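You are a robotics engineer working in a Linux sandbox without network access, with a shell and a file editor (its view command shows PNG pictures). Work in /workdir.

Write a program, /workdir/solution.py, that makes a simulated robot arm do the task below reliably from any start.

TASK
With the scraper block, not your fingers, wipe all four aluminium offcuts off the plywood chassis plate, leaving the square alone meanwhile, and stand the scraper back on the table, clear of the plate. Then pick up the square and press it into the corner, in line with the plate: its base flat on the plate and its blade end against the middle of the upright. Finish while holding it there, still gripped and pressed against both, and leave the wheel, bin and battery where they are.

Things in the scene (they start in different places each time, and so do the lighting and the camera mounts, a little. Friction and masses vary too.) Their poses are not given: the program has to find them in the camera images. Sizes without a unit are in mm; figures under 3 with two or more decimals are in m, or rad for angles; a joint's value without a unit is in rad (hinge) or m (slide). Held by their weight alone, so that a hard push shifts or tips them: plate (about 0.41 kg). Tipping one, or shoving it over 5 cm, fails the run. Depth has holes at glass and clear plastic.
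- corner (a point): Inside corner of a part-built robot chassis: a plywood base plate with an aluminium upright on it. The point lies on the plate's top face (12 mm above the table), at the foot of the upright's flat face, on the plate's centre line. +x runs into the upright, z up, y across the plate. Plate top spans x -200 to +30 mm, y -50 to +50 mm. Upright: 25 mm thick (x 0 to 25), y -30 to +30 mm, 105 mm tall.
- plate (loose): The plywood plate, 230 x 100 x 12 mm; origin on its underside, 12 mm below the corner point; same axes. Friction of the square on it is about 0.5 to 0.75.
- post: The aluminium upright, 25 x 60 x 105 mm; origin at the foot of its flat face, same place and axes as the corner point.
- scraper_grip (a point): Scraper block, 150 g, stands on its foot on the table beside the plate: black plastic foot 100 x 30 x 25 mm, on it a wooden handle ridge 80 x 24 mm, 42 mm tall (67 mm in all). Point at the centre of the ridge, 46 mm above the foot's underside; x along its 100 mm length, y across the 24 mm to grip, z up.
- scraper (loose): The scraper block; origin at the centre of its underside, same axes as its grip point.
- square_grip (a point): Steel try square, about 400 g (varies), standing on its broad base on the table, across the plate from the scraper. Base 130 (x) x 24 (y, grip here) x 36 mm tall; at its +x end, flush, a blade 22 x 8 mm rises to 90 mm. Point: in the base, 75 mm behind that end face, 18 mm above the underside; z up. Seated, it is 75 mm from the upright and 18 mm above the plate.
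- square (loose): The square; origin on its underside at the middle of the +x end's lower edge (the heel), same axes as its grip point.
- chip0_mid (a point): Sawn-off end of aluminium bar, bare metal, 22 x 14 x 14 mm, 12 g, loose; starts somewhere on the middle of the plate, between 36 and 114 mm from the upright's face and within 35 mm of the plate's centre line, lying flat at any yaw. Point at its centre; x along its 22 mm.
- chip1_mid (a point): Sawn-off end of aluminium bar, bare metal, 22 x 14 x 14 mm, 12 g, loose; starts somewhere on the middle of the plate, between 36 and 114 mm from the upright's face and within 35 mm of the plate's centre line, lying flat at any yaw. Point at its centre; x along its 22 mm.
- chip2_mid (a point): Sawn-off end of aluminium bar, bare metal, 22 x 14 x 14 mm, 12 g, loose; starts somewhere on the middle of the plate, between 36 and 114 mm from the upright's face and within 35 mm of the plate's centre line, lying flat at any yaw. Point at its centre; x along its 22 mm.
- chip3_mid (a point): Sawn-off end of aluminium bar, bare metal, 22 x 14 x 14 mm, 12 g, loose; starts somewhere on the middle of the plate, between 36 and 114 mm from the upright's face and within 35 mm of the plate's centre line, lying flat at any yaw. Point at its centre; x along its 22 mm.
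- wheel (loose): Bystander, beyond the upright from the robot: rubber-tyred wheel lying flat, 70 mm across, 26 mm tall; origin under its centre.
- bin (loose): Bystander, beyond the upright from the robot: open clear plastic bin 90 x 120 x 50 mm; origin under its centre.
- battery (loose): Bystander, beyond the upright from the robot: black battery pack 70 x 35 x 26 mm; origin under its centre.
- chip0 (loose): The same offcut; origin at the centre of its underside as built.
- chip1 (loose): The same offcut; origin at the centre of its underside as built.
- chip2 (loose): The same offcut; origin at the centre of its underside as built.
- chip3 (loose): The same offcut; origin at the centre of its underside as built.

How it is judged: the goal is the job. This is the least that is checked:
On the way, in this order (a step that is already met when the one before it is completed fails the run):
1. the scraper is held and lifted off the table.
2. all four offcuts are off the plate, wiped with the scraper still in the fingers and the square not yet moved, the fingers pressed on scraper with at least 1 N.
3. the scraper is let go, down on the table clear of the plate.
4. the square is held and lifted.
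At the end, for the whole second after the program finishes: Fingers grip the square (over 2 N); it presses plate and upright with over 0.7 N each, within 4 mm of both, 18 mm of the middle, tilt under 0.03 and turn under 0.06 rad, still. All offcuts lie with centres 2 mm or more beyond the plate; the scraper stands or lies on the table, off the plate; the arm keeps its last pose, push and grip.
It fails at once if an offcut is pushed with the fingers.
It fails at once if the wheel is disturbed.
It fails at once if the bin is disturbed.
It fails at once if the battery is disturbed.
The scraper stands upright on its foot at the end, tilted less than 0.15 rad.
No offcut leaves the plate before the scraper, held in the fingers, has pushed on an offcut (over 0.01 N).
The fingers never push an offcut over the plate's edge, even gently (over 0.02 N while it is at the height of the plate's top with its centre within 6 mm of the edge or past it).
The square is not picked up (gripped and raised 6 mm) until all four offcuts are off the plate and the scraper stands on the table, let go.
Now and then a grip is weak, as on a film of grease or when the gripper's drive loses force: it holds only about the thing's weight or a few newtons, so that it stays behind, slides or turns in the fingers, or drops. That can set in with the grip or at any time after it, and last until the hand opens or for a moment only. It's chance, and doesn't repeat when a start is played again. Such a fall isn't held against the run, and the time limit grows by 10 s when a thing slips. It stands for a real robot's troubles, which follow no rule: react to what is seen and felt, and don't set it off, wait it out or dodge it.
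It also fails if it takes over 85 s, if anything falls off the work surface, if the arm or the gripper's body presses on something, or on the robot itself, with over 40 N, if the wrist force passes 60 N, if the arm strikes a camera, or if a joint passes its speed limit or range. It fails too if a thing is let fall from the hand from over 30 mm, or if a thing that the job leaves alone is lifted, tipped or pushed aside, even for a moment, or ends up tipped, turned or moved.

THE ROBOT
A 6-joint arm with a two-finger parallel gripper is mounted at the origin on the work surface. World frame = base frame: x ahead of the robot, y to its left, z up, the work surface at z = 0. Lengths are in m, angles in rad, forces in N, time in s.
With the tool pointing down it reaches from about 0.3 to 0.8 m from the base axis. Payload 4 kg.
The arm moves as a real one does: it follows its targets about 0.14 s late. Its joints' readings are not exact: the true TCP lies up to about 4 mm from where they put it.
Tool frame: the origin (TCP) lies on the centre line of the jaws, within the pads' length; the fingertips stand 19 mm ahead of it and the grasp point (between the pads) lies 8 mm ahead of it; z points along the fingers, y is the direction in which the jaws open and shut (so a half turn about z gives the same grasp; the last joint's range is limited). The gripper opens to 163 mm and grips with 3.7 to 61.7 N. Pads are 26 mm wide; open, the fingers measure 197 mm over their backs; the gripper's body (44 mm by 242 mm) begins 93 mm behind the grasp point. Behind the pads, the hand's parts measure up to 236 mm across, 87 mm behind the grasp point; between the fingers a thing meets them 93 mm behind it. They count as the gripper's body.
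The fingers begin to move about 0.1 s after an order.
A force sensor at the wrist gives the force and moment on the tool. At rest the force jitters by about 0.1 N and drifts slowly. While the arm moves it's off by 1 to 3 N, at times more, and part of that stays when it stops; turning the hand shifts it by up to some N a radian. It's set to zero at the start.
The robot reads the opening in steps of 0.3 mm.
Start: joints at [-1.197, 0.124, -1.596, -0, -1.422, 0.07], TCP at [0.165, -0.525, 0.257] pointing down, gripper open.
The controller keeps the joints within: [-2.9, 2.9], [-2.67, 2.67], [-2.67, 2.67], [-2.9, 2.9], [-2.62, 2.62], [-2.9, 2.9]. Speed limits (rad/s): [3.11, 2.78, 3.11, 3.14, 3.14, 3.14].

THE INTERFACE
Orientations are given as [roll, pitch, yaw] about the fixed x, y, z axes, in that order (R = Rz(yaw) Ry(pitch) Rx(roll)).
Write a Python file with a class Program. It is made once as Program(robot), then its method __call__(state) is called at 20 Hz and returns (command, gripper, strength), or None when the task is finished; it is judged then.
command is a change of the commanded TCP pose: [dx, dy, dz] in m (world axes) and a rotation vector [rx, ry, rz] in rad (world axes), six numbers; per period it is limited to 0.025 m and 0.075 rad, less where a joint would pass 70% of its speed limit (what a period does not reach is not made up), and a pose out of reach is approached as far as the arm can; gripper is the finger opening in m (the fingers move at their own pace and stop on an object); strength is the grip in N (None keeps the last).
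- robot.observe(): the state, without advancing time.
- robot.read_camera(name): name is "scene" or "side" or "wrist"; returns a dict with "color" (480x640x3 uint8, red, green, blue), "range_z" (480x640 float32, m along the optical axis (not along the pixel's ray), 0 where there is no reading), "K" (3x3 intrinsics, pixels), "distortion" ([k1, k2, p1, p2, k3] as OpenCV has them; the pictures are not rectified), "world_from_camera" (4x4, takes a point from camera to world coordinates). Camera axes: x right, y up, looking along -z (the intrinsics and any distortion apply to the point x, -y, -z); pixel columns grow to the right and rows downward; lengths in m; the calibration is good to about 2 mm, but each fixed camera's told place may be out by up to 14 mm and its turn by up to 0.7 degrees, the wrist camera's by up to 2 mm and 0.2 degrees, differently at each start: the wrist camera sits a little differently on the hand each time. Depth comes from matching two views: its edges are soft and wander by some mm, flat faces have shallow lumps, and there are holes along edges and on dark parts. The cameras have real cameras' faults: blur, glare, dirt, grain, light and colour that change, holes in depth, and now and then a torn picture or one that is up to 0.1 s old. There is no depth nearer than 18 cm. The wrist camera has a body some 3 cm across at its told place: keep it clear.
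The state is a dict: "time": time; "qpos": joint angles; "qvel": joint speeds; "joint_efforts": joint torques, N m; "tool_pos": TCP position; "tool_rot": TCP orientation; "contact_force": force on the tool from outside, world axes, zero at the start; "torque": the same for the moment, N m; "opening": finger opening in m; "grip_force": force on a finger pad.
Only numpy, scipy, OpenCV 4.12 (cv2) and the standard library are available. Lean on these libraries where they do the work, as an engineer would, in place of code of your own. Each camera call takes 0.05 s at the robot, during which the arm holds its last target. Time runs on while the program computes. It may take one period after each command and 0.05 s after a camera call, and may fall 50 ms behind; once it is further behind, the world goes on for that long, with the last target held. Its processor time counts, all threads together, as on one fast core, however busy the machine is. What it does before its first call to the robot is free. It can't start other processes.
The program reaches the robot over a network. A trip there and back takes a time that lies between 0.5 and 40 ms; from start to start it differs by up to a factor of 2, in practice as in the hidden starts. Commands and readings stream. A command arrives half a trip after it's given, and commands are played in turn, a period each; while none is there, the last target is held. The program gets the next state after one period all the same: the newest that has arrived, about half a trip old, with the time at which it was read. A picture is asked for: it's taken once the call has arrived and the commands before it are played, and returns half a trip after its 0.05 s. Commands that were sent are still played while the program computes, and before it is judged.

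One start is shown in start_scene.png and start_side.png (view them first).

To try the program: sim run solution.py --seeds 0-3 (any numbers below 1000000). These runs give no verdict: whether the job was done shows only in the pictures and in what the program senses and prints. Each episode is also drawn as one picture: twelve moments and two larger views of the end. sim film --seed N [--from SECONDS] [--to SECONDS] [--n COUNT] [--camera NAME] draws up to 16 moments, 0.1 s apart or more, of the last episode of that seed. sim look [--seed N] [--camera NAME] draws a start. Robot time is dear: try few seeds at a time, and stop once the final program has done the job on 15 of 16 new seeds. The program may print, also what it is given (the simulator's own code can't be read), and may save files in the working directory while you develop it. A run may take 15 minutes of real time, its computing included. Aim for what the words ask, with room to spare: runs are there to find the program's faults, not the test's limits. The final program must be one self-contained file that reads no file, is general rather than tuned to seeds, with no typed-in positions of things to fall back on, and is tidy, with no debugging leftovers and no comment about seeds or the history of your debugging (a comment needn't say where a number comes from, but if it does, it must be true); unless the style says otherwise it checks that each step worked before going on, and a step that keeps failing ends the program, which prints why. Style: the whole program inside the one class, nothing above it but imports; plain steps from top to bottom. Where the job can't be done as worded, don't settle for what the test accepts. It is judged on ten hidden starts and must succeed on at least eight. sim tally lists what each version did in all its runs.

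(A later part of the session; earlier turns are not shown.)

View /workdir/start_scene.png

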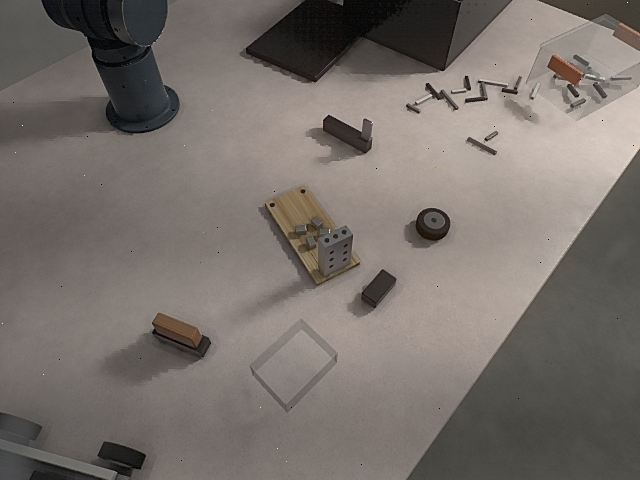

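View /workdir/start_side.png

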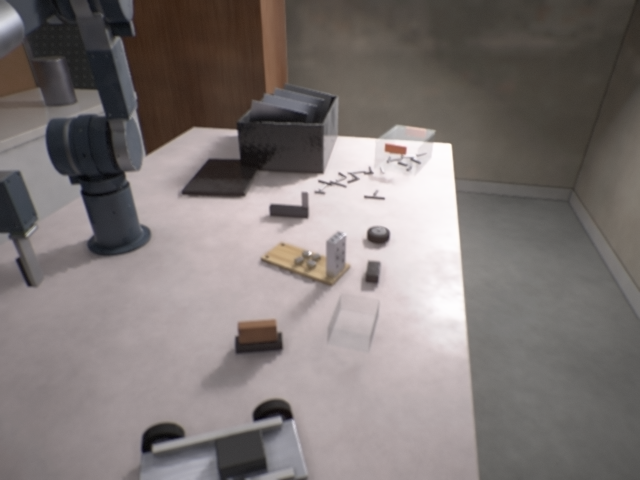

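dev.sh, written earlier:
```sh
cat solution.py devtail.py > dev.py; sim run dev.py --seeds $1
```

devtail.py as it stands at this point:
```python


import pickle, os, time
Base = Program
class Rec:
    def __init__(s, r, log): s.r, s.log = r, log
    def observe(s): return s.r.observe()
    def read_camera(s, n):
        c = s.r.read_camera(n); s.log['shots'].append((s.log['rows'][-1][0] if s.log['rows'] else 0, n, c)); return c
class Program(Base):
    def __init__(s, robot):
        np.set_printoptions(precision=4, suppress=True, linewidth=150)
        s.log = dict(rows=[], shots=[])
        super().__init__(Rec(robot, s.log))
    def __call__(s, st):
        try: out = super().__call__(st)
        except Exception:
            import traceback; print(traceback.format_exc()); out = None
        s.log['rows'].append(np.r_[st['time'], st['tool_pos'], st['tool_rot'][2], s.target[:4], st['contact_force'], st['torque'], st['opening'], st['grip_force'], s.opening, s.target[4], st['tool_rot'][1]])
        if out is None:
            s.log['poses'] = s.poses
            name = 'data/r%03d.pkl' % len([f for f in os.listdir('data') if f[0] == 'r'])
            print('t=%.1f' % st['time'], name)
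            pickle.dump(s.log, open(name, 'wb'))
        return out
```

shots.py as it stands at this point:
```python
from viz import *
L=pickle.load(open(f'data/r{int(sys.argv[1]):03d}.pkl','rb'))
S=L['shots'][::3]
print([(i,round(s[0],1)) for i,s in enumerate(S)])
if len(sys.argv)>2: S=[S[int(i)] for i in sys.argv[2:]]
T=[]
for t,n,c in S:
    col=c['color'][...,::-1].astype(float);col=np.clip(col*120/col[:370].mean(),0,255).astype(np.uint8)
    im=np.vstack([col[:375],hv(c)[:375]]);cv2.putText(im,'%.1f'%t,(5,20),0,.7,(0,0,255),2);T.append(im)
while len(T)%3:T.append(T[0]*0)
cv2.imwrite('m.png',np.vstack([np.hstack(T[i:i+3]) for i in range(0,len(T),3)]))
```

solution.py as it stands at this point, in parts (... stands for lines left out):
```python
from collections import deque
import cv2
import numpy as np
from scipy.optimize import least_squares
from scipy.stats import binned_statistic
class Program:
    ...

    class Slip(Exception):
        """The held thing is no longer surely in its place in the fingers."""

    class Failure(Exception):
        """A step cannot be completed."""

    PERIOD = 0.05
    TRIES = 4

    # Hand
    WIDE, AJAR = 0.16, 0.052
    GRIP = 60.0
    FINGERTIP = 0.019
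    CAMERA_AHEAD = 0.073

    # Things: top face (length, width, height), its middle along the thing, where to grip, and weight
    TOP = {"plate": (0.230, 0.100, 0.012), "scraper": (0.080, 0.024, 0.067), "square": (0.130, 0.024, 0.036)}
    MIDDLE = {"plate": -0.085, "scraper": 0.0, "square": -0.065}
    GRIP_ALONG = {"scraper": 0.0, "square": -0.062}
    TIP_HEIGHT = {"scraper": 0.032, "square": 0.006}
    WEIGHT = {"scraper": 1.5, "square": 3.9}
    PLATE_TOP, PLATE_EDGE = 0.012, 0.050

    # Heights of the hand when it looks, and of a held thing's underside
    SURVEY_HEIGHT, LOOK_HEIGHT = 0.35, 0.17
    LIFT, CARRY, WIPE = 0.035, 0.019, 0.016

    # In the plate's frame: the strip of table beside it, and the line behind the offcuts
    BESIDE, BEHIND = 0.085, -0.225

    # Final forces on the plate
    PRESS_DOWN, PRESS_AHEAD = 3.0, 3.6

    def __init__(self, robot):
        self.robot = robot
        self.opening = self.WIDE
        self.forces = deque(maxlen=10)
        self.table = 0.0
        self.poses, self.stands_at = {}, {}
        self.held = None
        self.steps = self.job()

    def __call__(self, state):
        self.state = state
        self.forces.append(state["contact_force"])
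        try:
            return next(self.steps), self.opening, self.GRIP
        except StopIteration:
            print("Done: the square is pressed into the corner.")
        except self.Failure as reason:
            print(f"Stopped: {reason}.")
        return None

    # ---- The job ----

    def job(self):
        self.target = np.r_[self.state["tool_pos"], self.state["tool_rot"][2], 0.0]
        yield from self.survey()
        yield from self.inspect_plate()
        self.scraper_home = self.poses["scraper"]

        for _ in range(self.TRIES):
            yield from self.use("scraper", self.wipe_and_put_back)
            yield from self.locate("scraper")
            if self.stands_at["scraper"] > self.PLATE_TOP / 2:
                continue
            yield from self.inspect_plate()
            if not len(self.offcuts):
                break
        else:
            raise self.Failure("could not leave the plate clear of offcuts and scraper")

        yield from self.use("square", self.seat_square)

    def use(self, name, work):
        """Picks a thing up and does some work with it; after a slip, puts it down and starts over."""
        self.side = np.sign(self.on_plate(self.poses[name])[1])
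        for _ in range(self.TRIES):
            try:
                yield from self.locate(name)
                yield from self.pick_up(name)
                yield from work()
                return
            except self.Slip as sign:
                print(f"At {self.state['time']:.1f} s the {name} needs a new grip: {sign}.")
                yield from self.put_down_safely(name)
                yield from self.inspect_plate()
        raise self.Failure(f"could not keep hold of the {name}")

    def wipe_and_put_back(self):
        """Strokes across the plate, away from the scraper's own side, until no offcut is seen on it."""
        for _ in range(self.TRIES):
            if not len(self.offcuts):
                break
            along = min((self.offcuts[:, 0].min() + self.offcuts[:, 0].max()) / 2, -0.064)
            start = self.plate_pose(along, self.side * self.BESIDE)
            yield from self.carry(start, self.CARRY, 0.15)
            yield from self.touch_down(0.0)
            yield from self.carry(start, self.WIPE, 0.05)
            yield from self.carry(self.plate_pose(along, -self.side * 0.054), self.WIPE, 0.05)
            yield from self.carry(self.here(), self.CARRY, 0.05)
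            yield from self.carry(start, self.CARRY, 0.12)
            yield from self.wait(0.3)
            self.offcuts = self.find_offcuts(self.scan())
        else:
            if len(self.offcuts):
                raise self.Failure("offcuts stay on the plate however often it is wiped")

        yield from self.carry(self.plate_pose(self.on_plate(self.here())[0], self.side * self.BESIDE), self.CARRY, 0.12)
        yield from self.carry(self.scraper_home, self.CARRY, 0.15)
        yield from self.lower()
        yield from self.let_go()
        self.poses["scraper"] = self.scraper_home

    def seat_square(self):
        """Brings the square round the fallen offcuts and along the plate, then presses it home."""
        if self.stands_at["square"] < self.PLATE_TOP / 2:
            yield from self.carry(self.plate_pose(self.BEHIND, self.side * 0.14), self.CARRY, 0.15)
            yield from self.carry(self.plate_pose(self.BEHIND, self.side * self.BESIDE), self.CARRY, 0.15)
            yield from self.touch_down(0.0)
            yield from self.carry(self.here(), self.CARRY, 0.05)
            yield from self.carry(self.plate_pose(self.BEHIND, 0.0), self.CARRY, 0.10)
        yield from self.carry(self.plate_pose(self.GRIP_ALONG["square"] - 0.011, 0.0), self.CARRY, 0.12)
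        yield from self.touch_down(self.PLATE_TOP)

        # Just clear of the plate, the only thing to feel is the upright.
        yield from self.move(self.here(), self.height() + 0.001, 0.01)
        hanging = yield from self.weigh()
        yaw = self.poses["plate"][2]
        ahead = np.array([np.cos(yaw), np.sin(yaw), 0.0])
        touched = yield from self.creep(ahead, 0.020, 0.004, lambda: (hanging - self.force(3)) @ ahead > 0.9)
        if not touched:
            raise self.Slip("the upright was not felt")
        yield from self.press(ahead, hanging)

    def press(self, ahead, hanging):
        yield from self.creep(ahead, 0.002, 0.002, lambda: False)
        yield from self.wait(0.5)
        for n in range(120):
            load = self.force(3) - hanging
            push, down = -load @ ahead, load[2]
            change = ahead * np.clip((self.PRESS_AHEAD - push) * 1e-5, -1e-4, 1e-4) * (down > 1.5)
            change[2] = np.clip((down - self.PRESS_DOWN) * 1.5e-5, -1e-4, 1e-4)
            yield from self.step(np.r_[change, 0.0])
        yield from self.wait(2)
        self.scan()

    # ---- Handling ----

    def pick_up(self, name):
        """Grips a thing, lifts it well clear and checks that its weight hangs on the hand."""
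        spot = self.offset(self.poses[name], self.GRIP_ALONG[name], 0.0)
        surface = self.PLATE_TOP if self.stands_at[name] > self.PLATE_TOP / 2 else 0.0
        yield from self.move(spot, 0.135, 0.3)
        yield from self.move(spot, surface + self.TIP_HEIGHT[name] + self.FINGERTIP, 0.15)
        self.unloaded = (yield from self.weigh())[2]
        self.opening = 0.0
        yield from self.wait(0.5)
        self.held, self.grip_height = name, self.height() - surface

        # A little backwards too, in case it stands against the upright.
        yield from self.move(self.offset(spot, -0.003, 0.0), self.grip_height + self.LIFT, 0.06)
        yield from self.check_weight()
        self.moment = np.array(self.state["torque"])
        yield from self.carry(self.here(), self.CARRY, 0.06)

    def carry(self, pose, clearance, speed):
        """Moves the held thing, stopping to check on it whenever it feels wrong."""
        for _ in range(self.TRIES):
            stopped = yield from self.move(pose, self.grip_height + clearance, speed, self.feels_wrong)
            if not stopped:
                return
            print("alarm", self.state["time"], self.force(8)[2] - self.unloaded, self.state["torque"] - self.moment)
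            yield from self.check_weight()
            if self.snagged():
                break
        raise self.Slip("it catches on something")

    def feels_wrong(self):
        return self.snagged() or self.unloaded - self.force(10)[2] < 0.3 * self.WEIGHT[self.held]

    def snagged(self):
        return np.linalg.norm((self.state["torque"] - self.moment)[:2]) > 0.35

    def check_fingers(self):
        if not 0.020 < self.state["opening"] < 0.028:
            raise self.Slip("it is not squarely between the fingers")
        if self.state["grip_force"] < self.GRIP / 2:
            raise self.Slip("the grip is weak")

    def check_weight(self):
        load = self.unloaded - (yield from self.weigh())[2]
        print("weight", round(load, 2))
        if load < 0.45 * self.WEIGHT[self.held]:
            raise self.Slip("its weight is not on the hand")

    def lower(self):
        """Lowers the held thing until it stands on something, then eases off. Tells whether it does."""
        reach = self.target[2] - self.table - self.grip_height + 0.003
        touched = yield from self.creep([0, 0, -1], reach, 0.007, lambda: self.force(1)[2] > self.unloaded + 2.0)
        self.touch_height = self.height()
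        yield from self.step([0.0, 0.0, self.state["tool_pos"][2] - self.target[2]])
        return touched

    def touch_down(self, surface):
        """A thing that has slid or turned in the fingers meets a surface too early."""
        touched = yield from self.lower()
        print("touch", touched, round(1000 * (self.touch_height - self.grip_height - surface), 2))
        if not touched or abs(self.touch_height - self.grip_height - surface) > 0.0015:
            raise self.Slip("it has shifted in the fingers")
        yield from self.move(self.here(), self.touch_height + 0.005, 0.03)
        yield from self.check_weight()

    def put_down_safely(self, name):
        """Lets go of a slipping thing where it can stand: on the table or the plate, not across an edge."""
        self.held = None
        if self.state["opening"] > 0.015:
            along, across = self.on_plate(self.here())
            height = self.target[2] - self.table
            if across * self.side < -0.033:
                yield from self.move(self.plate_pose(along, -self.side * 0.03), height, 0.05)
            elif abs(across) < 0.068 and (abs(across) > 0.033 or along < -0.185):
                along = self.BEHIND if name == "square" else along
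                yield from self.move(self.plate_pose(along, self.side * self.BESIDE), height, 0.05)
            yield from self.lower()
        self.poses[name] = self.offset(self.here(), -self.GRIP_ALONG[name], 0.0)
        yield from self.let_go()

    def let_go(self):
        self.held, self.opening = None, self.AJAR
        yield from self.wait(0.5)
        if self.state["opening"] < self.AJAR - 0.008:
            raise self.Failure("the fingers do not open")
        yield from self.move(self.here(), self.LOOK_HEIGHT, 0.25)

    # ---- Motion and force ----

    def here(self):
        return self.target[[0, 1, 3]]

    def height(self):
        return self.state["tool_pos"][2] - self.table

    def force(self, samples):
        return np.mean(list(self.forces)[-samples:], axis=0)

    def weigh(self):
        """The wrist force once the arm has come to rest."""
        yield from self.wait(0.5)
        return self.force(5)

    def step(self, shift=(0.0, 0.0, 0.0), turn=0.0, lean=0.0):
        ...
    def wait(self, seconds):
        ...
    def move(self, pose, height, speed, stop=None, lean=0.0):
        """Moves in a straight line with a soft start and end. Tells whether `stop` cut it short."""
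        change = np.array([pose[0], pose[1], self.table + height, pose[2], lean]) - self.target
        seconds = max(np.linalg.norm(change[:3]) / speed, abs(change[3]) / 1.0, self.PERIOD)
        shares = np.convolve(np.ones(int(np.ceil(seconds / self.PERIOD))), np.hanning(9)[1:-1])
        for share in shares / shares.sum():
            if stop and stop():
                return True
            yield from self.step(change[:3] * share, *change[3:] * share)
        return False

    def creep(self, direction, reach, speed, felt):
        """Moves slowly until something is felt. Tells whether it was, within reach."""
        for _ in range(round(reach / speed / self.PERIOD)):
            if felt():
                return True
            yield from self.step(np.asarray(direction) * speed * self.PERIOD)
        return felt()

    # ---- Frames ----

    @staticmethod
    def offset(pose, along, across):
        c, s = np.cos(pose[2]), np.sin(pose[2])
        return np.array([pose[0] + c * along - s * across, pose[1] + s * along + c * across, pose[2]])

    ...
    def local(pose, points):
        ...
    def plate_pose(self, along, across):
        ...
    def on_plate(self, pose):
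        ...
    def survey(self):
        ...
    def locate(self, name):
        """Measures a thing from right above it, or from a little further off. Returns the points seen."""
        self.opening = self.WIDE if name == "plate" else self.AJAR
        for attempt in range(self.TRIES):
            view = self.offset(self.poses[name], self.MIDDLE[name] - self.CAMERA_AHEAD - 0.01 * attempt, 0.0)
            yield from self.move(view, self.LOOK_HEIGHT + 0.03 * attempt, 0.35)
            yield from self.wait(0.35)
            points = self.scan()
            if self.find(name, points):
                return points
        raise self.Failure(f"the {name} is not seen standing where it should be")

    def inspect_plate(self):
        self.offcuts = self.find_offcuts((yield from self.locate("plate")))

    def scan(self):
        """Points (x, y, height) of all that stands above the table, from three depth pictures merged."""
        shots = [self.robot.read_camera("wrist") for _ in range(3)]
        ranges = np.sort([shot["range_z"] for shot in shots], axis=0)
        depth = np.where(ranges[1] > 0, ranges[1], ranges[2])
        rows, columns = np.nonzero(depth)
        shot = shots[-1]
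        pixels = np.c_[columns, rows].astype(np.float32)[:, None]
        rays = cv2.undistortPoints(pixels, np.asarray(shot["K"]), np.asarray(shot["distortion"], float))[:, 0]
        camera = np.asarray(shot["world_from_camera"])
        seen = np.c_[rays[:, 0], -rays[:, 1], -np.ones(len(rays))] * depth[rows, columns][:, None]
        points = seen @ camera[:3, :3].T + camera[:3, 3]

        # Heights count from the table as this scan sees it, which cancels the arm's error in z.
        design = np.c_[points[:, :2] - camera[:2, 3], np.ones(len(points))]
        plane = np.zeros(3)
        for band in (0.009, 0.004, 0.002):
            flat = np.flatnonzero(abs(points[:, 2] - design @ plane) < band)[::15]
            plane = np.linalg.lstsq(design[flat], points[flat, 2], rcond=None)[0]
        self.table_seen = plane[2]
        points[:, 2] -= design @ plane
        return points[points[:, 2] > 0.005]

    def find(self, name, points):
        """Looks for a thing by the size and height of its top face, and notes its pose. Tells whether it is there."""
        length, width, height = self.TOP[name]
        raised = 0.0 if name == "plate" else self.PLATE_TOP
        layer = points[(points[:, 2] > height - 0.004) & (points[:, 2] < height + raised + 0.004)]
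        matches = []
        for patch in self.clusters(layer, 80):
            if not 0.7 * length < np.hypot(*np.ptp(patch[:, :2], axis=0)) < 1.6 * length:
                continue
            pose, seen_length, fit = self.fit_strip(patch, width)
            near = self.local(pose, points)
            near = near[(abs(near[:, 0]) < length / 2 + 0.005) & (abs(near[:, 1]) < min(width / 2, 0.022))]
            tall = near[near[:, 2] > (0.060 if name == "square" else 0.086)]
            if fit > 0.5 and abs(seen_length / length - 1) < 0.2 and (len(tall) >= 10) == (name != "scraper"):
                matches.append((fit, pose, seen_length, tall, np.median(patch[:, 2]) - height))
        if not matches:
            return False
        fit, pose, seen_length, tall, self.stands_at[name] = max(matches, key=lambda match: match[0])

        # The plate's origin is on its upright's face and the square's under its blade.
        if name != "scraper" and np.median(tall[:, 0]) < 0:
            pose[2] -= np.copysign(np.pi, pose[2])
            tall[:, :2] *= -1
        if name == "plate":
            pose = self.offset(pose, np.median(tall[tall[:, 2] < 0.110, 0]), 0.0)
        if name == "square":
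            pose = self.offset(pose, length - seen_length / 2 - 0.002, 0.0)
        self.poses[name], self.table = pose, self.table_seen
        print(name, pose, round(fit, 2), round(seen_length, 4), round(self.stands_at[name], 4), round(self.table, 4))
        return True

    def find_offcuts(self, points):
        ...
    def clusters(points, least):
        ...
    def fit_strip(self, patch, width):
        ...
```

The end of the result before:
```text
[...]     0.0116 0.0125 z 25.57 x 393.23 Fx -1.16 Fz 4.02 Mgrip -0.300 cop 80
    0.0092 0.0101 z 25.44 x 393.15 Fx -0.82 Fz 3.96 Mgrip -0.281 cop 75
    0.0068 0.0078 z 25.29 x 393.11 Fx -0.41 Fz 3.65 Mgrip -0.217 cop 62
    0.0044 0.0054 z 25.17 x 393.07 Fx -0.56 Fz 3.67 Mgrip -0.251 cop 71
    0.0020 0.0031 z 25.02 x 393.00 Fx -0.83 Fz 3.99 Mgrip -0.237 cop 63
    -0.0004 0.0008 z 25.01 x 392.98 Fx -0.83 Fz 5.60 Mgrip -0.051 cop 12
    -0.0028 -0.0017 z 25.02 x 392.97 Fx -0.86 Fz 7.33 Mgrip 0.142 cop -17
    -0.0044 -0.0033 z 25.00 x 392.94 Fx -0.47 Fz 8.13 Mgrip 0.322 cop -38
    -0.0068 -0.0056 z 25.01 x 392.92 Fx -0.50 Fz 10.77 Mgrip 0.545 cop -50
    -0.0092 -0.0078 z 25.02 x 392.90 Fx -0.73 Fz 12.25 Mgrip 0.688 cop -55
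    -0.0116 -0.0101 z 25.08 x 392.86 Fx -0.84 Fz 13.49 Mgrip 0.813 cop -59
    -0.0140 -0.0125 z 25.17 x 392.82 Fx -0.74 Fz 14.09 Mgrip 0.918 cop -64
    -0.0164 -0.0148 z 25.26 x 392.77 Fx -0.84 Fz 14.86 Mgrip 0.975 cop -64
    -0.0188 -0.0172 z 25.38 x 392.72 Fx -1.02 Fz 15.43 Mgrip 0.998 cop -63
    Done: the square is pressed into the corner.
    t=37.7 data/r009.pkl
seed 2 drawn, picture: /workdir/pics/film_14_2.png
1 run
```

```bash
cd /workdir; python3 - <<'E'
s=open('solution.py').read()
a=s.index('        # Just clear of the plate, the only');b=s.index('    # ---- Handling')
s=s[:a]+'''        # Just clear of the plate, the only thing to feel is the upright.
        yield from self.move(self.here(), self.touch_height + 0.002, 0.01, lean=-0.002)
        yield from self.creep(self.ahead(), 0.004, 0.004, lambda: False)
        self.hanging = self.force(10), self.moment(10)
        if not (yield from self.creep(self.ahead(), 0.016, 0.003, lambda: self.loads(2)[3] > 0.09)):
            raise self.Slip("the upright is not felt")

        # It keeps edging forwards as it lands: once down, the base no longer slides.
        if not (yield from self.creep(self.ahead() * 0.7 - [0, 0, 1], 0.005, 0.002, lambda: self.loads(1)[0] > 1.0)):
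            raise self.Slip("the plate is not felt")
        yield from self.press()

    def press(self):
        for n in range(160):
            down, forward, upright, _ = self.loads(2)
            lean = np.clip((self.PRESS_UPRIGHT - upright) * 6e-5, -2e-4, 2e-4)
            rise = np.clip((down - self.PRESS_DOWN) * 8e-6, -8e-5, 8e-5) + 0.05 * lean
            advance = np.clip((min(self.PRESS_FORWARD, 1 + down / 4) - forward) * 2e-5, -8e-5, 8e-5) + 0.025 * lean
            if n % 4 == 0:
                print("%.4f %.4f z %.2f x %.2f" % (self.target[4], self.state["tool_rot"][1], self.height() * 1e3, self.on_plate(self.state["tool_pos"])[0] * 1e3), self.loads(2).round(2))
            yield from self.step(self.ahead() * advance + [0, 0, rise], lean=lean)
        for n in range(8):
            yield from self.wait(0.25)
            print(self.loads(5).round(2))

    def loads(self, samples):
        force, moment = self.force(samples) - self.hanging[0], self.moment(samples) - self.hanging[1]
        down, forward = force[2], -force @ self.ahead()
        pitch = moment @ np.cross([0, 0, 1], self.ahead())
        lever = self.SENSOR_HEIGHT + self.TIP_HEIGHT["square"] + self.FINGERTIP
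        upright = (lever * forward + self.GRIP_ALONG["square"] * down - pitch) / self.BLADE_TOP
        return np.array([down, forward, upright, pitch])

'''+s[b:]
s=s.replace("PRESS_DOWN, PRESS_AHEAD = 3.0, 3.6","PRESS_DOWN, PRESS_FORWARD, PRESS_UPRIGHT = 9.0, 2.8, 3.0\n    BLADE_TOP = 0.090\n    SENSOR_HEIGHT = 0.195")
s=s.replace("self.forces = deque(maxlen=10)","self.forces, self.moments = deque(maxlen=10), deque(maxlen=10)")
s=s.replace('''        self.forces.append(state["contact_force"])
''','''        self.forces.append(state["contact_force"])
        self.moments.append(state["torque"])
''')
s=s.replace('self.moment = np.array(self.state["torque"])','self.rest_moment = self.moment(5)').replace('self.state["torque"] - self.moment)','self.moment(1) - self.rest_moment)')
s=s.replace('''    def weigh(self):''','''    def moment(self, samples):
        return np.mean(list(self.moments)[-samples:], axis=0)

    def weigh(self):''')
s=s.replace('''    def height(self):''','''    def ahead(self):
        return np.array([np.cos(self.target[3]), np.sin(self.target[3]), 0.0])

    def height(self):''')
open('solution.py','w').write(s)
E
bash dev.sh 4-5
```

```text
seed 4: stopped at 87.23 s: the program stopped with an error, or used up its computing time (87.23 s)
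  peaks (forces smoothed over 0.04 s; joint_speed as a share of its limit): {'wrist_N': 13.48, 'joint_speed': 0.43}
  printed:
    Traceback (most recent call last):
      File "/workdir/dev.py", line 485, in __call__
        pickle.dump(s.log, open(name, 'wb'))
        ~~~~~~~~~~~^^^^^^^^^^^^^^^^^^^^^^^^^
    OSError: [Errno 27] File too large
    plate [ 0.677   0.005  -0.2916] 0.89 0.2238 -0.0002 0.0024
    scraper [ 0.5889 -0.2692  0.4099] 0.98 0.0764 -0.0005 0.0024
    square [ 0.5259  0.2919 -0.3242] 0.86 0.1263 -0.0004 0.0024
    plate [ 0.6769  0.0045 -0.2843] 0.97 0.218 -0.0002 0.0017
    offcuts [283, 271, 297, 289]
    scraper [ 0.5857 -0.2735  0.4191] 0.98 0.0766 -0.0002 0.0016
    At 8.7 s the scraper needs a new grip: the grip is weak.
    plate [ 0.6767  0.0046 -0.2867] 0.94 0.219 -0.0002 0.0016
    offcuts [275, 288, 315, 310]
    scraper [ 0.5837 -0.2742  0.4301] 1.0 0.0768 -0.0002 0.002
    weight 1.57
    At 22.2 s the scraper needs a new grip: the grip is weak.
    plate [ 0.6767  0.0044 -0.2859] 0.93 0.2183 -0.0002 0.0016
    offcuts [281, 272, 305, 295]
    scraper [ 0.5817 -0.1871  0.1492] 1.0 0.0757 -0.0002 0.0019
    weight 1.33
    touch True 0.04
    weight 1.55
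    offcuts []
    scraper [ 0.5877 -0.2691  0.41  ] 1.0 0.0772 -0.0002 0.0013
    plate [ 0.6769  0.0047 -0.2868] 0.95 0.2177 -0.0002 0.0018
    offcuts []
    square [ 0.5254  0.2947 -0.3234] 0.86 0.1275 -0.0002 0.0017
    weight 4.65
    touch True -0.01
    weight 4.37
    touch True 0.01
    weight 4.47
    -0.0020 -0.0018 z 37.00 x -61.11 [1.02 1.59 0.96 0.2 ]
    -0.0013 -0.0021 z 36.99 x -60.72 [ 3.95  2.16 -1.18  0.34]
    -0.0005 -0.0023 z 36.99 x -60.40 [ 7.22  2.87 -3.79  0.52]
    0.0003 -0.0025 z 36.99 x -60.03 [10.1   3.61 -5.61  0.67]
    0.0011 -0.0027 z 36.98 x -59.75 [ 9.51  3.41 -5.71  0.67]
    0.0019 -0.0023 z 36.99 x -59.63 [ 8.31  1.69 -4.99  0.31]
    0.0027 -0.0010 z 36.98 x -59.64 [ 7.33 -1.18 -3.19 -0.43]
    0.0035 0.0008 z 36.97 x -59.75 [ 8.53 -1.83 -2.73 -0.69]
    0.0043 0.0025 z 36.95 x -59.73 [10.15 -1.29 -2.51 -0.69]
    0.0051 0.0040 z 36.99 x -59.70 [10.93  0.3  -1.23 -0.5 ]
    0.0059 0.0054 z 37.02 x -59.67 [11.4   1.12 -1.29 -0.35]
    0.0066 0.0065 z 37.04 x -59.66 [11.08  1.7  -0.07 -0.31]
    0.0072 0.0075 z 37.04 x -59.65 [10.72  2.01  1.1  -0.32]
    0.0075 0.0082 z 37.05 x -59.65 [10.26  2.25  2.19 -0.34]
    0.0076 0.0085 z 37.05 x -59.63 [10.03  2.43  3.03 -0.36]
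    0.0076 0.0086 z 37.06 x -59.64 [ 9.73  2.53  3.51 -0.36]
    0.0075 0.0086 z 37.05 x -59.65 [ 9.73  2.6   3.64 -0.36]
    0.0074 0.0086 z 37.05 x -59.64 [ 9.91  2.53  3.34 -0.36]
    0.0073 0.0086 z 37.05 x -59.64 [ 9.75  2.54  3.51 -0.36]
    0.0071 0.0086 z 37.05 x -59.64 [ 9.59  2.33  3.08 -0.36]
    0.0071 0.0086 z 37.05 x -59.64 [ 9.7   2.51  3.64 -0.38]
    0.0070 0.0086 z 37.05 x -59.63 [ 9.85  2.35  2.94 -0.36]
    0.0069 0.0086 z 37.05 x -59.65 [ 9.77  2.47  3.32 -0.36]
    0.0068 0.0086 z 37.06 x -59.63 [ 9.8   2.53  3.4  -0.36]
    0.0067 0.0086 z 37.05 x -59.65 [ 9.84  2.55  3.38 -0.35]
    0.0066 0.0086 z 37.07 x -59.65 [ 9.83  2.53  3.36 -0.36]
    0.0066 0.0086 z 37.05 x -59.64 [ 9.84  2.46  3.19 -0.36]
    0.0065 0.0086 z 37.06 x -59.63 [ 9.81  2.38  2.99 -0.35]
    0.0065 0.0086 z 37.04 x -59.65 [ 9.7   2.47  3.31 -0.36]
    0.0064 0.0086 z 37.05 x -59.64 [ 9.73  2.44  3.21 -0.36]
    0.0064 0.0086 z 37.06 x -59.64 [ 9.69  2.45  3.38 -0.37]
    0.0063 0.0086 z 37.04 x -59.64 [ 9.8   2.3   2.9  -0.36]
    0.0063 0.0086 z 37.05 x -59.64 [ 9.7   2.36  3.22 -0.37]
    0.0063 0.0086 z 37.04 x -59.65 [ 9.89  2.41  3.06 -0.36]
    0.0062 0.0086 z 37.05 x -59.64 [ 9.73  2.51  3.43 -0.36]
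    0.0062 0.0086 z 37.04 x -59.65 [ 9.73  2.53  3.38 -0.35]
    0.0061 0.0086 z 37.05 x -59.64 [ 9.78  2.36  3.03 -0.36]
    0.0061 0.0086 z 37.05 x -59.65 [ 9.76  2.41  3.11 -0.35]
    0.0060 0.0086 z 37.08 x -59.60 [ 8.19  3.21  4.4  -0.2 ]
    0.0057 0.0085 z 37.11 x -59.52 [ 7.49  2.39  3.44 -0.25]
    [ 7.92  2.81  2.83 -0.13]
    [ 7.82  2.88  2.25 -0.05]
    [ 7.05  2.64  2.18 -0.05]
    [ 5.76  2.31  2.77 -0.1 ]
    [ 5.33  2.12  2.72 -0.11]
    [ 3.15  1.85  2.84 -0.04]
    [1.7  1.5  2.24 0.02]
    [1.39 1.37 2.04 0.03]
    Done: the square is pressed into the corner.
    t=87.2 data/r011.pkl
seed 5: ran (67.73 s)
  peaks (forces smoothed over 0.04 s; joint_speed as a share of its limit): {'wrist_N': 16.2, 'joint_speed': 0.36}
  printed:
    plate [ 0.664   0.0395 -0.1453] 0.83 0.2229 -0.0001 0.0044
    scraper [ 0.5749 -0.3097  0.3666] 0.93 0.0763 -0.0003 0.0044
    square [ 0.5491  0.3115 -0.3977] 0.88 0.1257 -0.0001 0.0044
    plate [ 0.6634  0.0383 -0.1515] 0.92 0.2179 -0.0003 0.0034
    offcuts [290, 254, 300, 294]
    scraper [ 0.5734 -0.3141  0.3511] 1.0 0.0759 -0.0003 0.0033
    weight 1.2
    touch True 0.05
    weight 1.43
    alarm 21.3167 -0.366998847018008 [ 0.0289  0.0153 -0.0088]
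    weight 1.35
    offcuts []
    scraper [ 0.575  -0.3099  0.3674] 1.0 0.0767 -0.0002 0.0029
    plate [ 0.6634  0.0389 -0.1493] 0.8 0.2184 -0.0003 0.0035
    offcuts []
    square [ 0.548   0.3153 -0.387 ] 0.89 0.1237 -0.0001 0.0031
    weight 4.59
    touch True 0.01
    weight 4.6
    touch True 0.01
    weight 4.54
    -0.0020 -0.0018 z 37.02 x -58.85 [ 1.39  0.95 -0.63  0.18]
    -0.0012 -0.0021 z 37.02 x -58.41 [ 4.52  1.74 -2.29  0.31]
    -0.0004 -0.0023 z 37.01 x -57.99 [ 7.64  2.55 -4.36  0.48]
    0.0004 -0.0026 z 37.00 x -57.61 [10.24  3.   -6.79  0.64]
    0.0012 -0.0027 z 36.99 x -57.28 [ 9.95  3.1  -6.1   0.61]
    0.0020 -0.0019 z 37.00 x -57.24 [ 8.23  0.72 -4.65  0.07]
    0.0028 -0.0006 z 37.00 x -57.26 [ 7.57 -1.53 -3.28 -0.51]
    0.0036 0.0011 z 37.00 x -57.28 [ 8.8  -2.29 -3.29 -0.75]
    0.0044 0.0027 z 37.00 x -57.25 [10.46 -1.41 -2.49 -0.73]
    0.0052 0.0043 z 37.01 x -57.24 [11.01  0.27 -1.   -0.53]
    0.0060 0.0057 z 37.01 x -57.22 [11.1   1.26  0.23 -0.43]
    0.0066 0.0068 z 37.03 x -57.21 [10.8   1.69  1.31 -0.42]
    0.0069 0.0075 z 37.03 x -57.19 [10.73  2.05  2.14 -0.41]
    0.0070 0.0080 z 37.03 x -57.22 [10.31  2.3   3.11 -0.41]
    0.0070 0.0082 z 37.04 x -57.22 [10.18  2.36  3.01 -0.38]
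    0.0070 0.0083 z 37.05 x -57.23 [10.02  2.55  3.29 -0.36]
    0.0070 0.0084 z 37.05 x -57.24 [ 9.87  2.32  2.9  -0.36]
    0.0070 0.0084 z 37.06 x -57.23 [ 9.88  2.59  3.39 -0.35]
    0.0069 0.0084 z 37.06 x -57.23 [10.03  2.61  3.   -0.32]
    0.0068 0.0084 z 37.06 x -57.23 [10.04  2.73  3.12 -0.3 ]
    0.0068 0.0084 z 37.06 x -57.23 [ 9.93  2.76  3.37 -0.31]
    0.0068 0.0084 z 37.06 x -57.24 [ 9.95  2.72  3.08 -0.3 ]
    0.0067 0.0084 z 37.06 x -57.23 [ 9.93  2.7   3.07 -0.3 ]
    0.0067 0.0084 z 37.07 x -57.23 [10.08  2.78  3.18 -0.3 ]
    0.0066 0.0084 z 37.06 x -57.23 [10.06  2.69  2.98 -0.3 ]
    0.0066 0.0084 z 37.07 x -57.22 [ 9.94  2.68  3.16 -0.31]
    0.0066 0.0084 z 37.07 x -57.22 [ 9.93  2.69  3.08 -0.3 ]
    0.0066 0.0084 z 37.06 x -57.23 [10.07  2.87  3.32 -0.29]
    0.0065 0.0084 z 37.06 x -57.24 [ 9.97  2.8   3.27 -0.3 ]
    0.0064 0.0084 z 37.04 x -57.24 [10.08  2.96  3.63 -0.3 ]
    0.0063 0.0084 z 37.07 x -57.23 [10.05  2.86  3.47 -0.31]
    0.0063 0.0084 z 37.07 x -57.23 [10.07  2.83  3.29 -0.3 ]
    0.0062 0.0084 z 37.06 x -57.23 [ 9.95  2.77  3.19 -0.3 ]
    0.0062 0.0084 z 37.08 x -57.23 [10.    2.67  3.05 -0.31]
    0.0062 0.0084 z 37.06 x -57.24 [10.2   2.64  2.84 -0.31]
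    0.0062 0.0085 z 37.05 x -57.25 [10.21  2.75  2.99 -0.3 ]
    0.0061 0.0084 z 37.05 x -57.24 [ 9.97  2.78  3.29 -0.3 ]
    0.0061 0.0084 z 37.06 x -57.23 [10.07  2.79  3.21 -0.3 ]
    0.0060 0.0084 z 37.08 x -57.22 [10.06  2.57  2.63 -0.3 ]
    0.0060 0.0084 z 37.06 x -57.23 [10.17  2.72  3.01 -0.3 ]
    [10.09  2.72  3.01 -0.3 ]
    [10.02  2.76  3.15 -0.3 ]
    [10.11  2.87  3.44 -0.3 ]
    [10.06  2.74  3.06 -0.3 ]
    [10.06  2.76  3.13 -0.3 ]
    [10.05  2.75  3.17 -0.3 ]
    [10.06  2.75  3.16 -0.3 ]
    [ 9.98  2.62  2.89 -0.3 ]
    Done: the square is pressed into the corner.
    t=66.4 data/r010.pkl
seed 4 drawn, picture: /workdir/pics/film_16_4.png
seed 5 drawn, picture: /workdir/pics/film_16_5.png
2 run
```

```bash
cd /workdir; rm -f data/r011.pkl; cp data/r010.pkl data/r011.pkl; python3 - <<'E'
s=open('solution.py').read()
def rep(a,b,n=1):
    global s
    assert s.count(a)>=1,a
    s=s.replace(a,b)
def between(a,b,new):
    global s
    i=s.index(a);j=s.index(b,i);s=s[:i]+new+s[j:]
between('    PERIOD = 0.05','    def __init__','''    PERIOD = 0.05
    TRIES = 5

    # The hand: openings, grip, and distances from the TCP
    WIDE, AJAR = 0.16, 0.052
    GRIP = 60.0
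    FINGERTIP, CAMERA_AHEAD, SENSOR_ABOVE = 0.019, 0.073, 0.195

    # The things: top face (length, width, height), its middle along the thing, where to grip, and weight
    TOP = {"plate": (0.230, 0.100, 0.012), "scraper": (0.080, 0.024, 0.067), "square": (0.130, 0.024, 0.036)}
    MIDDLE = {"plate": -0.085, "scraper": 0.0, "square": -0.065}
    GRIP_ALONG = {"scraper": 0.0, "square": -0.062}
    TIP_HEIGHT = {"scraper": 0.032, "square": 0.006}
    WEIGHT = {"scraper": 1.5, "square": 3.9}
    PLATE_TOP, PLATE_EDGE, BLADE_TOP = 0.012, 0.050, 0.090

    # Heights of the TCP when looking, and of a held thing's underside
    SURVEY_HEIGHT, LOOK_HEIGHT = 0.35, 0.17
    LIFT, CARRY, WIPE = 0.035, 0.019, 0.016

    # In the plate's frame: a line on the table beside it, and one that passes behind the offcuts
    BESIDE, BEHIND = 0.085, -0.225

    # The final loads: down on the plate, forwards in all, and on the upright
    PRESS = np.array([9.0, 2.8, 3.0])

''')
rep("self.poses, self.stands_at = {}, {}","self.poses, self.surface = {}, {}")
between('    def job(self):','    # ---- Handling','''    def job(self):
        self.target = np.r_[self.state["tool_pos"], self.state["tool_rot"][2], 0.0]  # x, y, z, yaw, lean
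        yield from self.survey()
        yield from self.inspect_plate()
        self.starts = dict(self.poses)

        for _ in range(self.TRIES):
            yield from self.use("scraper", self.wipe_and_put_back)
            yield from self.locate("scraper")
            yield from self.inspect_plate()
            if not len(self.offcuts) and not self.surface["scraper"]:
                break
        else:
            raise self.Failure("could not leave the plate clear of offcuts and scraper")

        yield from self.use("square", self.seat_square)

    def use(self, name, work):
        """Picks a thing up and works with it; after a slip, puts it down and starts over."""
        self.side = np.sign(self.on_plate(self.starts[name])[1])
        for _ in range(self.TRIES):
            try:
                yield from self.locate(name)
                yield from self.pick_up(name)
                yield from work()
                return
            except self.Slip as sign:
                print(f"At {self.state['time']:.1f} s the {name} needs a new grip: {sign}.")
                at_plate = abs(self.on_plate(self.here())[1]) < self.BESIDE - 0.005
                yield from self.put_down_safely(name)
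                if at_plate:
                    yield from self.inspect_plate()
        raise self.Failure(f"the work with the {name} failed on {self.TRIES} grips in a row")

    def wipe_and_put_back(self):
        """Strokes across the plate, away from the scraper's own side, until no offcut is seen on it."""
        if self.surface["scraper"]:
            yield from self.carry(self.plate_pose(self.on_plate(self.here())[0], self.side * self.BESIDE), self.CARRY, 0.12)
            yield from self.check_offcuts()

        strokes = 0
        while len(self.offcuts):
            if strokes == self.TRIES:
                raise self.Failure("offcuts stay on the plate however often it is wiped")
            along = min((self.offcuts[:, 0].min() + self.offcuts[:, 0].max()) / 2, -0.064)
            start = self.plate_pose(along, self.side * self.BESIDE)
            yield from self.carry(start, self.CARRY, 0.15)
            yield from self.check_seat(0.0, self.WIPE)
            yield from self.carry(self.plate_pose(along, -self.side * (self.PLATE_EDGE + 0.004)), self.WIPE, 0.055)
            yield from self.carry(self.here(), self.CARRY, 0.05)
            yield from self.carry(start, self.CARRY, 0.12)
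            yield from self.check_offcuts()
            strokes += 1

        yield from self.carry(self.starts["scraper"], self.CARRY, 0.15)
        yield from self.lower(0.0)
        yield from self.let_go("scraper")

    def seat_square(self):
        """Brings the square round the fallen offcuts and along the plate, then presses it home."""
        if not self.surface["square"]:
            if abs(self.on_plate(self.here())[1]) > 0.14:
                yield from self.carry(self.plate_pose(self.BEHIND, self.side * 0.14), self.CARRY, 0.15)
            yield from self.carry(self.plate_pose(self.BEHIND, self.side * self.BESIDE), self.CARRY, 0.15)
            yield from self.check_seat(0.0, self.CARRY)
            yield from self.carry(self.plate_pose(self.BEHIND, 0.0), self.CARRY, 0.10)
        yield from self.carry(self.plate_pose(self.GRIP_ALONG["square"] - 0.011, 0.0), self.CARRY, 0.12)
        yield from self.check_seat(self.PLATE_TOP, self.PLATE_TOP + 0.005)

        # Just clear of the plate, the only thing to feel is the upright. Nose up, the heel meets it first.
        yield from self.move(self.here(), self.grip_height + self.PLATE_TOP + 0.002, 0.02, lean=-0.002)
        yield from self.creep(self.ahead(), 0.004, 0.004)
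        self.free_force, self.free_moment = self.force(10), self.moment(10)
        if not (yield from self.creep(self.ahead(), 0.016, 0.0035, lambda: self.pitching(2) > 0.09)):
            raise self.Slip("the upright is not felt")

        # It keeps edging forwards as it lands, because once down it no longer slides.
        if not (yield from self.creep(self.ahead() * 0.7 - [0, 0, 1], 0.005, 0.002, lambda: self.loads(1)[0] > 1.0)):
            raise self.Slip("the plate is not felt")

        for _ in range(self.TRIES):
            yield from self.press()
            yield from self.wait(0.7)
            before = self.loads(6)
            yield from self.wait(0.7)
            after = self.loads(6)
            print("hold", before.round(2), after.round(2), self.target[4].round(4), self.on_plate(self.state["tool_pos"]))
            if np.all(after > 0.6 * self.PRESS) and np.all(abs(after - before) < 0.2 * self.PRESS):
                return
        raise self.Slip("the press does not stay steady")

    def press(self):
        """Pushes down and forwards, and leans the blade in about the heel, until all three loads are right."""
        for _ in range(round(6.0 / self.PERIOD)):
            loads = self.loads(3)
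            lack = self.PRESS - loads
            if np.all(abs(lack) < [2.5, 0.8, 1.0]) and lack[2] < 0.5:
                return
            if abs(self.target[4]) > 0.02 or self.height() < self.grip_height + self.PLATE_TOP - 0.002:
                break
            lack[1] = min(lack[1], 1.0 + loads[0] / 4 - loads[1])  # a lightly loaded plate would slide away
            sink, advance, lean = np.clip(lack * [8e-6, 2e-5, 6e-5], [-8e-5, -8e-5, -2e-4], [8e-5, 8e-5, 2e-4])
            yield from self.step(self.ahead() * (advance + 0.025 * lean) + [0, 0, 0.05 * lean - sink], lean=lean)
        raise self.Slip("it gives way under the press")

    def loads(self, samples):
        """What the square exerts: down on the plate, forwards in all, and on the upright.

        Friction under the base could take the whole forward push. But the plate can bear no further
        forward than the heel, so any moment beyond that is the least that the upright must be taking.
        """
        force = self.force(samples) - self.free_force
        down, forward = force[2], -force @ self.ahead()
        lever = self.SENSOR_ABOVE + self.FINGERTIP + self.TIP_HEIGHT["square"]
        excess = lever * forward + self.GRIP_ALONG["square"] * down - self.pitching(samples)
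        return np.array([down, forward, excess / self.BLADE_TOP])

    def pitching(self, samples):
        """The moment that contacts put on the hand, positive when they tip its front down."""
        return (self.moment(samples) - self.free_moment) @ np.cross([0, 0, 1], self.ahead())

''')
between('    def pick_up','    # ---- Motion','''    def pick_up(self, name):
        """Grips a thing, lifts it well clear and checks that its weight hangs on the hand."""
        spot = self.offset(self.poses[name], self.GRIP_ALONG[name], 0.0)
        yield from self.move(spot, 0.135, 0.3)
        yield from self.move(spot, self.surface[name] + self.TIP_HEIGHT[name] + self.FINGERTIP, 0.15)
        self.unloaded = yield from self.weigh()
        self.opening = 0.0
        yield from self.wait(0.5)
        self.held, self.grip_height = name, self.height() - self.surface[name]

        # A little backwards too, in case it stands against the upright.
        yield from self.move(self.offset(spot, -0.003, 0.0), self.grip_height + self.LIFT, 0.07)
        yield from self.check_weight()
        self.free_moment = self.moment(5)
        yield from self.carry(self.here(), self.CARRY, 0.07)

    def carry(self, pose, clearance, speed):
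        """Moves the held thing. If it seems to go light, stops to weigh it before going on."""
        def seems_light():
            sideways = np.linalg.norm((self.moment(3) - self.free_moment)[:2])
            self.worst = max(getattr(self, "worst", 0), sideways / (0.15 + speed))
            if sideways > 0.15 + speed:  # the faster the move, the more of the moment is the hand's own inertia
                raise self.Slip("it catches on something")
            return self.unloaded - self.force(10)[2] < 0.25 * self.WEIGHT[self.held]

        while (yield from self.move(pose, self.grip_height + clearance, speed, seems_light)):
            print("alarm", self.state["time"])
            yield from self.check_weight()

    def check_fingers(self):
        if not 0.020 < self.state["opening"] < 0.028:
            raise self.Slip("it is not squarely between the fingers")
        if self.state["grip_force"] < self.GRIP / 2:
            raise self.Slip("the grip is weak")

    def check_weight(self):
        load = self.unloaded - (yield from self.weigh())
        print("weight", round(load, 2), round(getattr(self, "worst", 0), 2))
        if load < 0.45 * self.WEIGHT[self.held]:
            raise self.Slip("its weight is not on the hand")

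    def check_seat(self, surface, clearance):
        """Touches the held thing down and raises it again. If it has slid or turned, it touches too early."""
        touched = yield from self.lower(surface)
        print("touch", touched, round(1000 * (self.height() - self.grip_height - surface), 2))
        if not touched or abs(self.height() - self.grip_height - surface) > 0.001:
            raise self.Slip("it has shifted in the fingers")
        yield from self.move(self.here(), self.grip_height + clearance, 0.05)
        yield from self.wait(0.2)
        yield from self.check_weight()

    def lower(self, surface):
        """Lowers the held thing until it stands on something, then eases off. Tells whether it does."""
        def standing():
            return self.force(1)[2] > self.unloaded + 2.0

        gap = self.target[2] - self.table - self.grip_height - surface
        touched = ((yield from self.creep([0, 0, -1], gap - 0.001, 0.012, standing))
                   or (yield from self.creep([0, 0, -1], 0.004, 0.005, standing)))
        yield from self.step([0.0, 0.0, self.state["tool_pos"][2] - self.target[2]])
        return touched

    def put_down_safely(self, name):
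        """Lets go of a slipping thing where it can stand: on the table or on the plate, not across an edge."""
        self.held = None
        yield from self.wait(0.2)
        if self.state["opening"] > 0.015:
            along, across = self.on_plate(self.here())
            height, surface = self.target[2] - self.table, self.PLATE_TOP
            if across * self.side < -0.033:
                yield from self.move(self.plate_pose(along, -self.side * 0.03), height, 0.05)
            elif abs(across) > 0.033 or along < -0.185:
                surface = 0.0
                if abs(across) < self.BESIDE - 0.01:
                    along = self.BEHIND if name == "square" else along
                    yield from self.move(self.plate_pose(along, self.side * self.BESIDE), height, 0.05)
            yield from self.lower(surface)
        yield from self.let_go(name)

    def let_go(self, name):
        self.poses[name] = self.offset(self.here(), -self.GRIP_ALONG[name], 0.0)
        self.held, self.opening = None, self.AJAR
        yield from self.wait(0.45)
        if self.state["opening"] < self.AJAR - 0.010:
            raise self.Failure("the fingers do not open")
        yield from self.move(self.here(), self.LOOK_HEIGHT, 0.25)

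''')
rep('''"""The wrist force once the arm has come to rest."""
        yield from self.wait(0.5)
        return self.force(5)''','''"""The vertical force on the hand once the arm has come to rest."""
        yield from self.wait(0.5)
        return self.force(5)[2]''')
rep("np.hanning(9)[1:-1]","np.hanning(8)[1:-1]")
between('    def creep','    # ---- Frames','''    def creep(self, direction, reach, speed, felt=lambda: False):
        """Moves slowly until something is felt. Tells whether it was, within reach."""
        for _ in range(round(reach / speed / self.PERIOD)):
            if felt():
                return True
            yield from self.step(np.asarray(direction) * speed * self.PERIOD)
        return felt()

''')
rep('''            yield from self.wait(0.35)
            points''','''            yield from self.wait(0.35)
            if np.linalg.norm(self.state["tool_pos"] - self.target[:3]) > 0.008:  # the view was out of reach
                self.target[:3] = self.state["tool_pos"]
            points''')
rep('''    def scan(self):''','''    def check_offcuts(self):
        """Looks at the plate from beside it, with the scraper still in hand."""
        yield from self.wait(0.3)
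        self.offcuts = self.find_offcuts(self.scan())

    def scan(self):''')
rep("tall, self.stands_at[name] = max","tall, stands_at = max")
rep('''        self.poses[name], self.table = pose, self.table_seen
''','''        self.poses[name], self.table = pose, self.table_seen
        self.surface[name] = self.PLATE_TOP if stands_at > self.PLATE_TOP / 2 else 0.0
''')
rep("round(self.stands_at[name], 4)","round(stands_at, 4)")
open('solution.py','w').write(s)
d=open('devtail.py').read()
d=d.replace("n, c)); return c","n, dict(c, range_z=c['range_z'].astype(np.float16), color=c['color'][::2,::2].copy()))); return c")
d=d.replace("name = 'data/r%03d.pkl' % len([f for f in os.listdir('data') if f[0] == 'r'])","name = 'data/r%03d.pkl' % len([f for f in os.listdir('data') if f[0] == 'r']); open(name,'wb').close()")
open('devtail.py','w').write(d)
E
sed -i "s/col=c\['color'\]\[...,::-1\].astype(float)/c['range_z']=c['range_z'].astype(np.float32);col=cv2.resize(c['color'],(640,480))[...,::-1].astype(float)/" shots.py
bash dev.sh 6-9
```

```text
seed 6: ran (60.01 s)
  peaks (forces smoothed over 0.04 s; joint_speed as a share of its limit): {'wrist_N': 13.83, 'joint_speed': 0.33}
  printed:
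    plate [ 0.6362 -0.0154 -0.0752] 0.89 0.2248 0.0 0.0052
    scraper [0.5533 0.2941 0.3439] 1.0 0.0758 -0.0001 0.0052
    square [ 0.5802 -0.3193  0.0006] 0.88 0.1289 0.0002 0.0052
    plate [ 0.6356 -0.0173 -0.0832] 0.92 0.2177 0.0 0.0045
    offcuts [561, 301, 291]
    scraper [0.5545 0.2951 0.3345] 1.0 0.0772 -0.0 0.005
    At 7.5 s the scraper needs a new grip: the grip is weak.
    scraper [0.5545 0.2959 0.3401] 1.0 0.0767 0.0 0.0046
    weight 1.79 0
    touch True -0.03
    weight 1.79 0.28
    offcuts []
    scraper [0.5536 0.295  0.3456] 0.98 0.0774 -0.0 0.0046
    plate [ 0.6356 -0.0172 -0.0832] 0.88 0.2177 -0.0 0.0047
    offcuts []
    square [ 0.5786 -0.3231  0.0005] 0.94 0.124 0.0001 0.005
    weight 4.65 0.3
    touch True 0.05
    weight 4.78 0.43
    touch True 0.01
    weight 4.74 0.43
    hold [5.74 2.27 2.92] [5.74 2.12 2.81] 0.01 [-0.0578 -0.0001]
    Done: the square is pressed into the corner.
    t=58.7 data/r014.pkl
seed 7: ran (54.05 s)
  peaks (forces smoothed over 0.04 s; joint_speed as a share of its limit): {'wrist_N': 15.3, 'joint_speed': 0.33}
  printed:
    plate [ 0.6436  0.0518 -0.1825] 0.93 0.2211 -0.0003 0.0061
    scraper [0.4739 0.2915 0.3984] 0.98 0.0781 -0.0007 0.0061
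    square [ 0.5438 -0.3166 -0.4137] 0.86 0.1279 -0.0002 0.0061
    plate [ 0.6439  0.0513 -0.1848] 0.95 0.2182 -0.0003 0.0049
    offcuts [249, 241, 295, 279]
    scraper [0.4746 0.2946 0.3878] 1.0 0.076 -0.0005 0.0051
    weight 1.89 0
    touch True -0.03
    weight 1.85 0.3
    offcuts []
    scraper [0.4738 0.2933 0.3993] 1.0 0.0755 -0.0005 0.005
    plate [ 0.6443  0.0512 -0.1872] 0.99 0.2162 -0.0003 0.0052
    offcuts []
    square [ 0.5432 -0.319  -0.3998] 0.93 0.1217 -0.0002 0.0053
    weight 4.74 0.31
    touch True 0.06
    weight 4.99 0.51
    touch True 0.01
    weight 4.8 0.51
    hold [6.09 2.5  2.73] [5.57 2.43 3.12] 0.0097 [-0.0573 -0.0001]
    Done: the square is pressed into the corner.
    t=52.8 data/r013.pkl
seed 8: ran (54.78 s)
  peaks (forces smoothed over 0.04 s; joint_speed as a share of its limit): {'wrist_N': 16.68, 'joint_speed': 0.37}
  printed:
    plate [0.6141 0.0608 0.2044] 0.79 0.2235 -0.0 0.0058
    scraper [ 0.4722  0.2712 -0.0969] 0.95 0.0746 -0.0003 0.0058
    square [ 0.6063 -0.3169 -0.1914] 0.85 0.1256 -0.0 0.0058
    plate [0.6134 0.0602 0.204 ] 0.93 0.2168 -0.0001 0.0047
    offcuts [260, 250, 295, 287]
    scraper [ 0.4728  0.2754 -0.0936] 1.0 0.0765 -0.0003 0.005
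    weight 1.47 0
    touch True -0.09
    weight 1.55 0.31
    offcuts []
    scraper [ 0.4728  0.2727 -0.0997] 1.0 0.0756 -0.0003 0.0046
    plate [0.6137 0.0601 0.2054] 0.95 0.217 -0.0001 0.0051
    offcuts []
    square [ 0.6042 -0.32   -0.1891] 0.95 0.1216 0.0 0.0048
    weight 4.45 0.31
    touch True 0.02
    weight 4.52 0.43
    touch True -0.01
    weight 4.15 0.49
    hold [8.6  3.03 2.9 ] [9.74 3.61 2.04] 0.0097 [-0.0588  0.0001]
    hold [7.17 2.81 2.85] [7.07 2.78 2.83] 0.0101 [-0.0589  0.0001]
    Done: the square is pressed into the corner.
    t=53.5 data/r012.pkl
seed 9: ran (81.64 s)
  peaks (forces smoothed over 0.04 s; joint_speed as a share of its limit): {'wrist_N': 15.71, 'joint_speed': 0.33}
  printed:
    plate [ 0.671  -0.0235  0.2044] 0.97 0.2247 0.0001 0.0009
    scraper [ 0.5502 -0.283   0.0554] 0.92 0.0741 0.0001 0.0009
    square [0.5681 0.3183 0.4502] 0.86 0.1359 0.0002 0.0009
    plate [ 0.6702 -0.0254  0.1968] 0.97 0.2185 0.0001 0.0017
    offcuts [276, 274, 297, 314]
    scraper [ 0.5481 -0.2838  0.0565] 1.0 0.0779 0.0005 0.0016
    weight 1.64 0
    touch True -0.04
    weight 1.61 0.3
    offcuts []
    scraper [ 0.5502 -0.2833  0.0577] 1.0 0.0774 0.0004 0.0015
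    plate [ 0.6699 -0.025   0.1988] 0.98 0.2195 0.0001 0.0016
    offcuts []
    square [0.5677 0.3164 0.4393] 0.9 0.1267 0.0004 0.0018
    weight 4.33 0.3
    touch True 2.78
    At 36.2 s the square needs a new grip: it has shifted in the fingers.
    square [0.494  0.0266 0.204 ] 0.88 0.13 0.0004 0.0018
    weight 4.25 0.44
    touch True -0.15
    weight 4.19 0.44
    touch True -0.27
    weight 4.19 0.44
    At 61.9 s the square needs a new grip: it gives way under the press.
    plate [ 0.6732 -0.025   0.1975] 0.98 0.2212 0.0 0.0014
    offcuts [131]
    square [ 0.6702 -0.0264  0.1932] 0.82 0.1278 0.0125 0.002
    weight 4.38 0.44
    touch True -0.02
    weight 4.31 0.44
    hold [9.39 3.32 2.88] [9.39 3.29 2.8 ] 0.0089 [-0.0615  0.0004]
    Done: the square is pressed into the corner.
    t=80.3 data/r015.pkl
seed 6 drawn, picture: /workdir/pics/film_20_6.png
seed 7 drawn, picture: /workdir/pics/film_20_7.png
seed 8 drawn, picture: /workdir/pics/film_20_8.png
seed 9 drawn, picture: /workdir/pics/film_20_9.png
4 run
```

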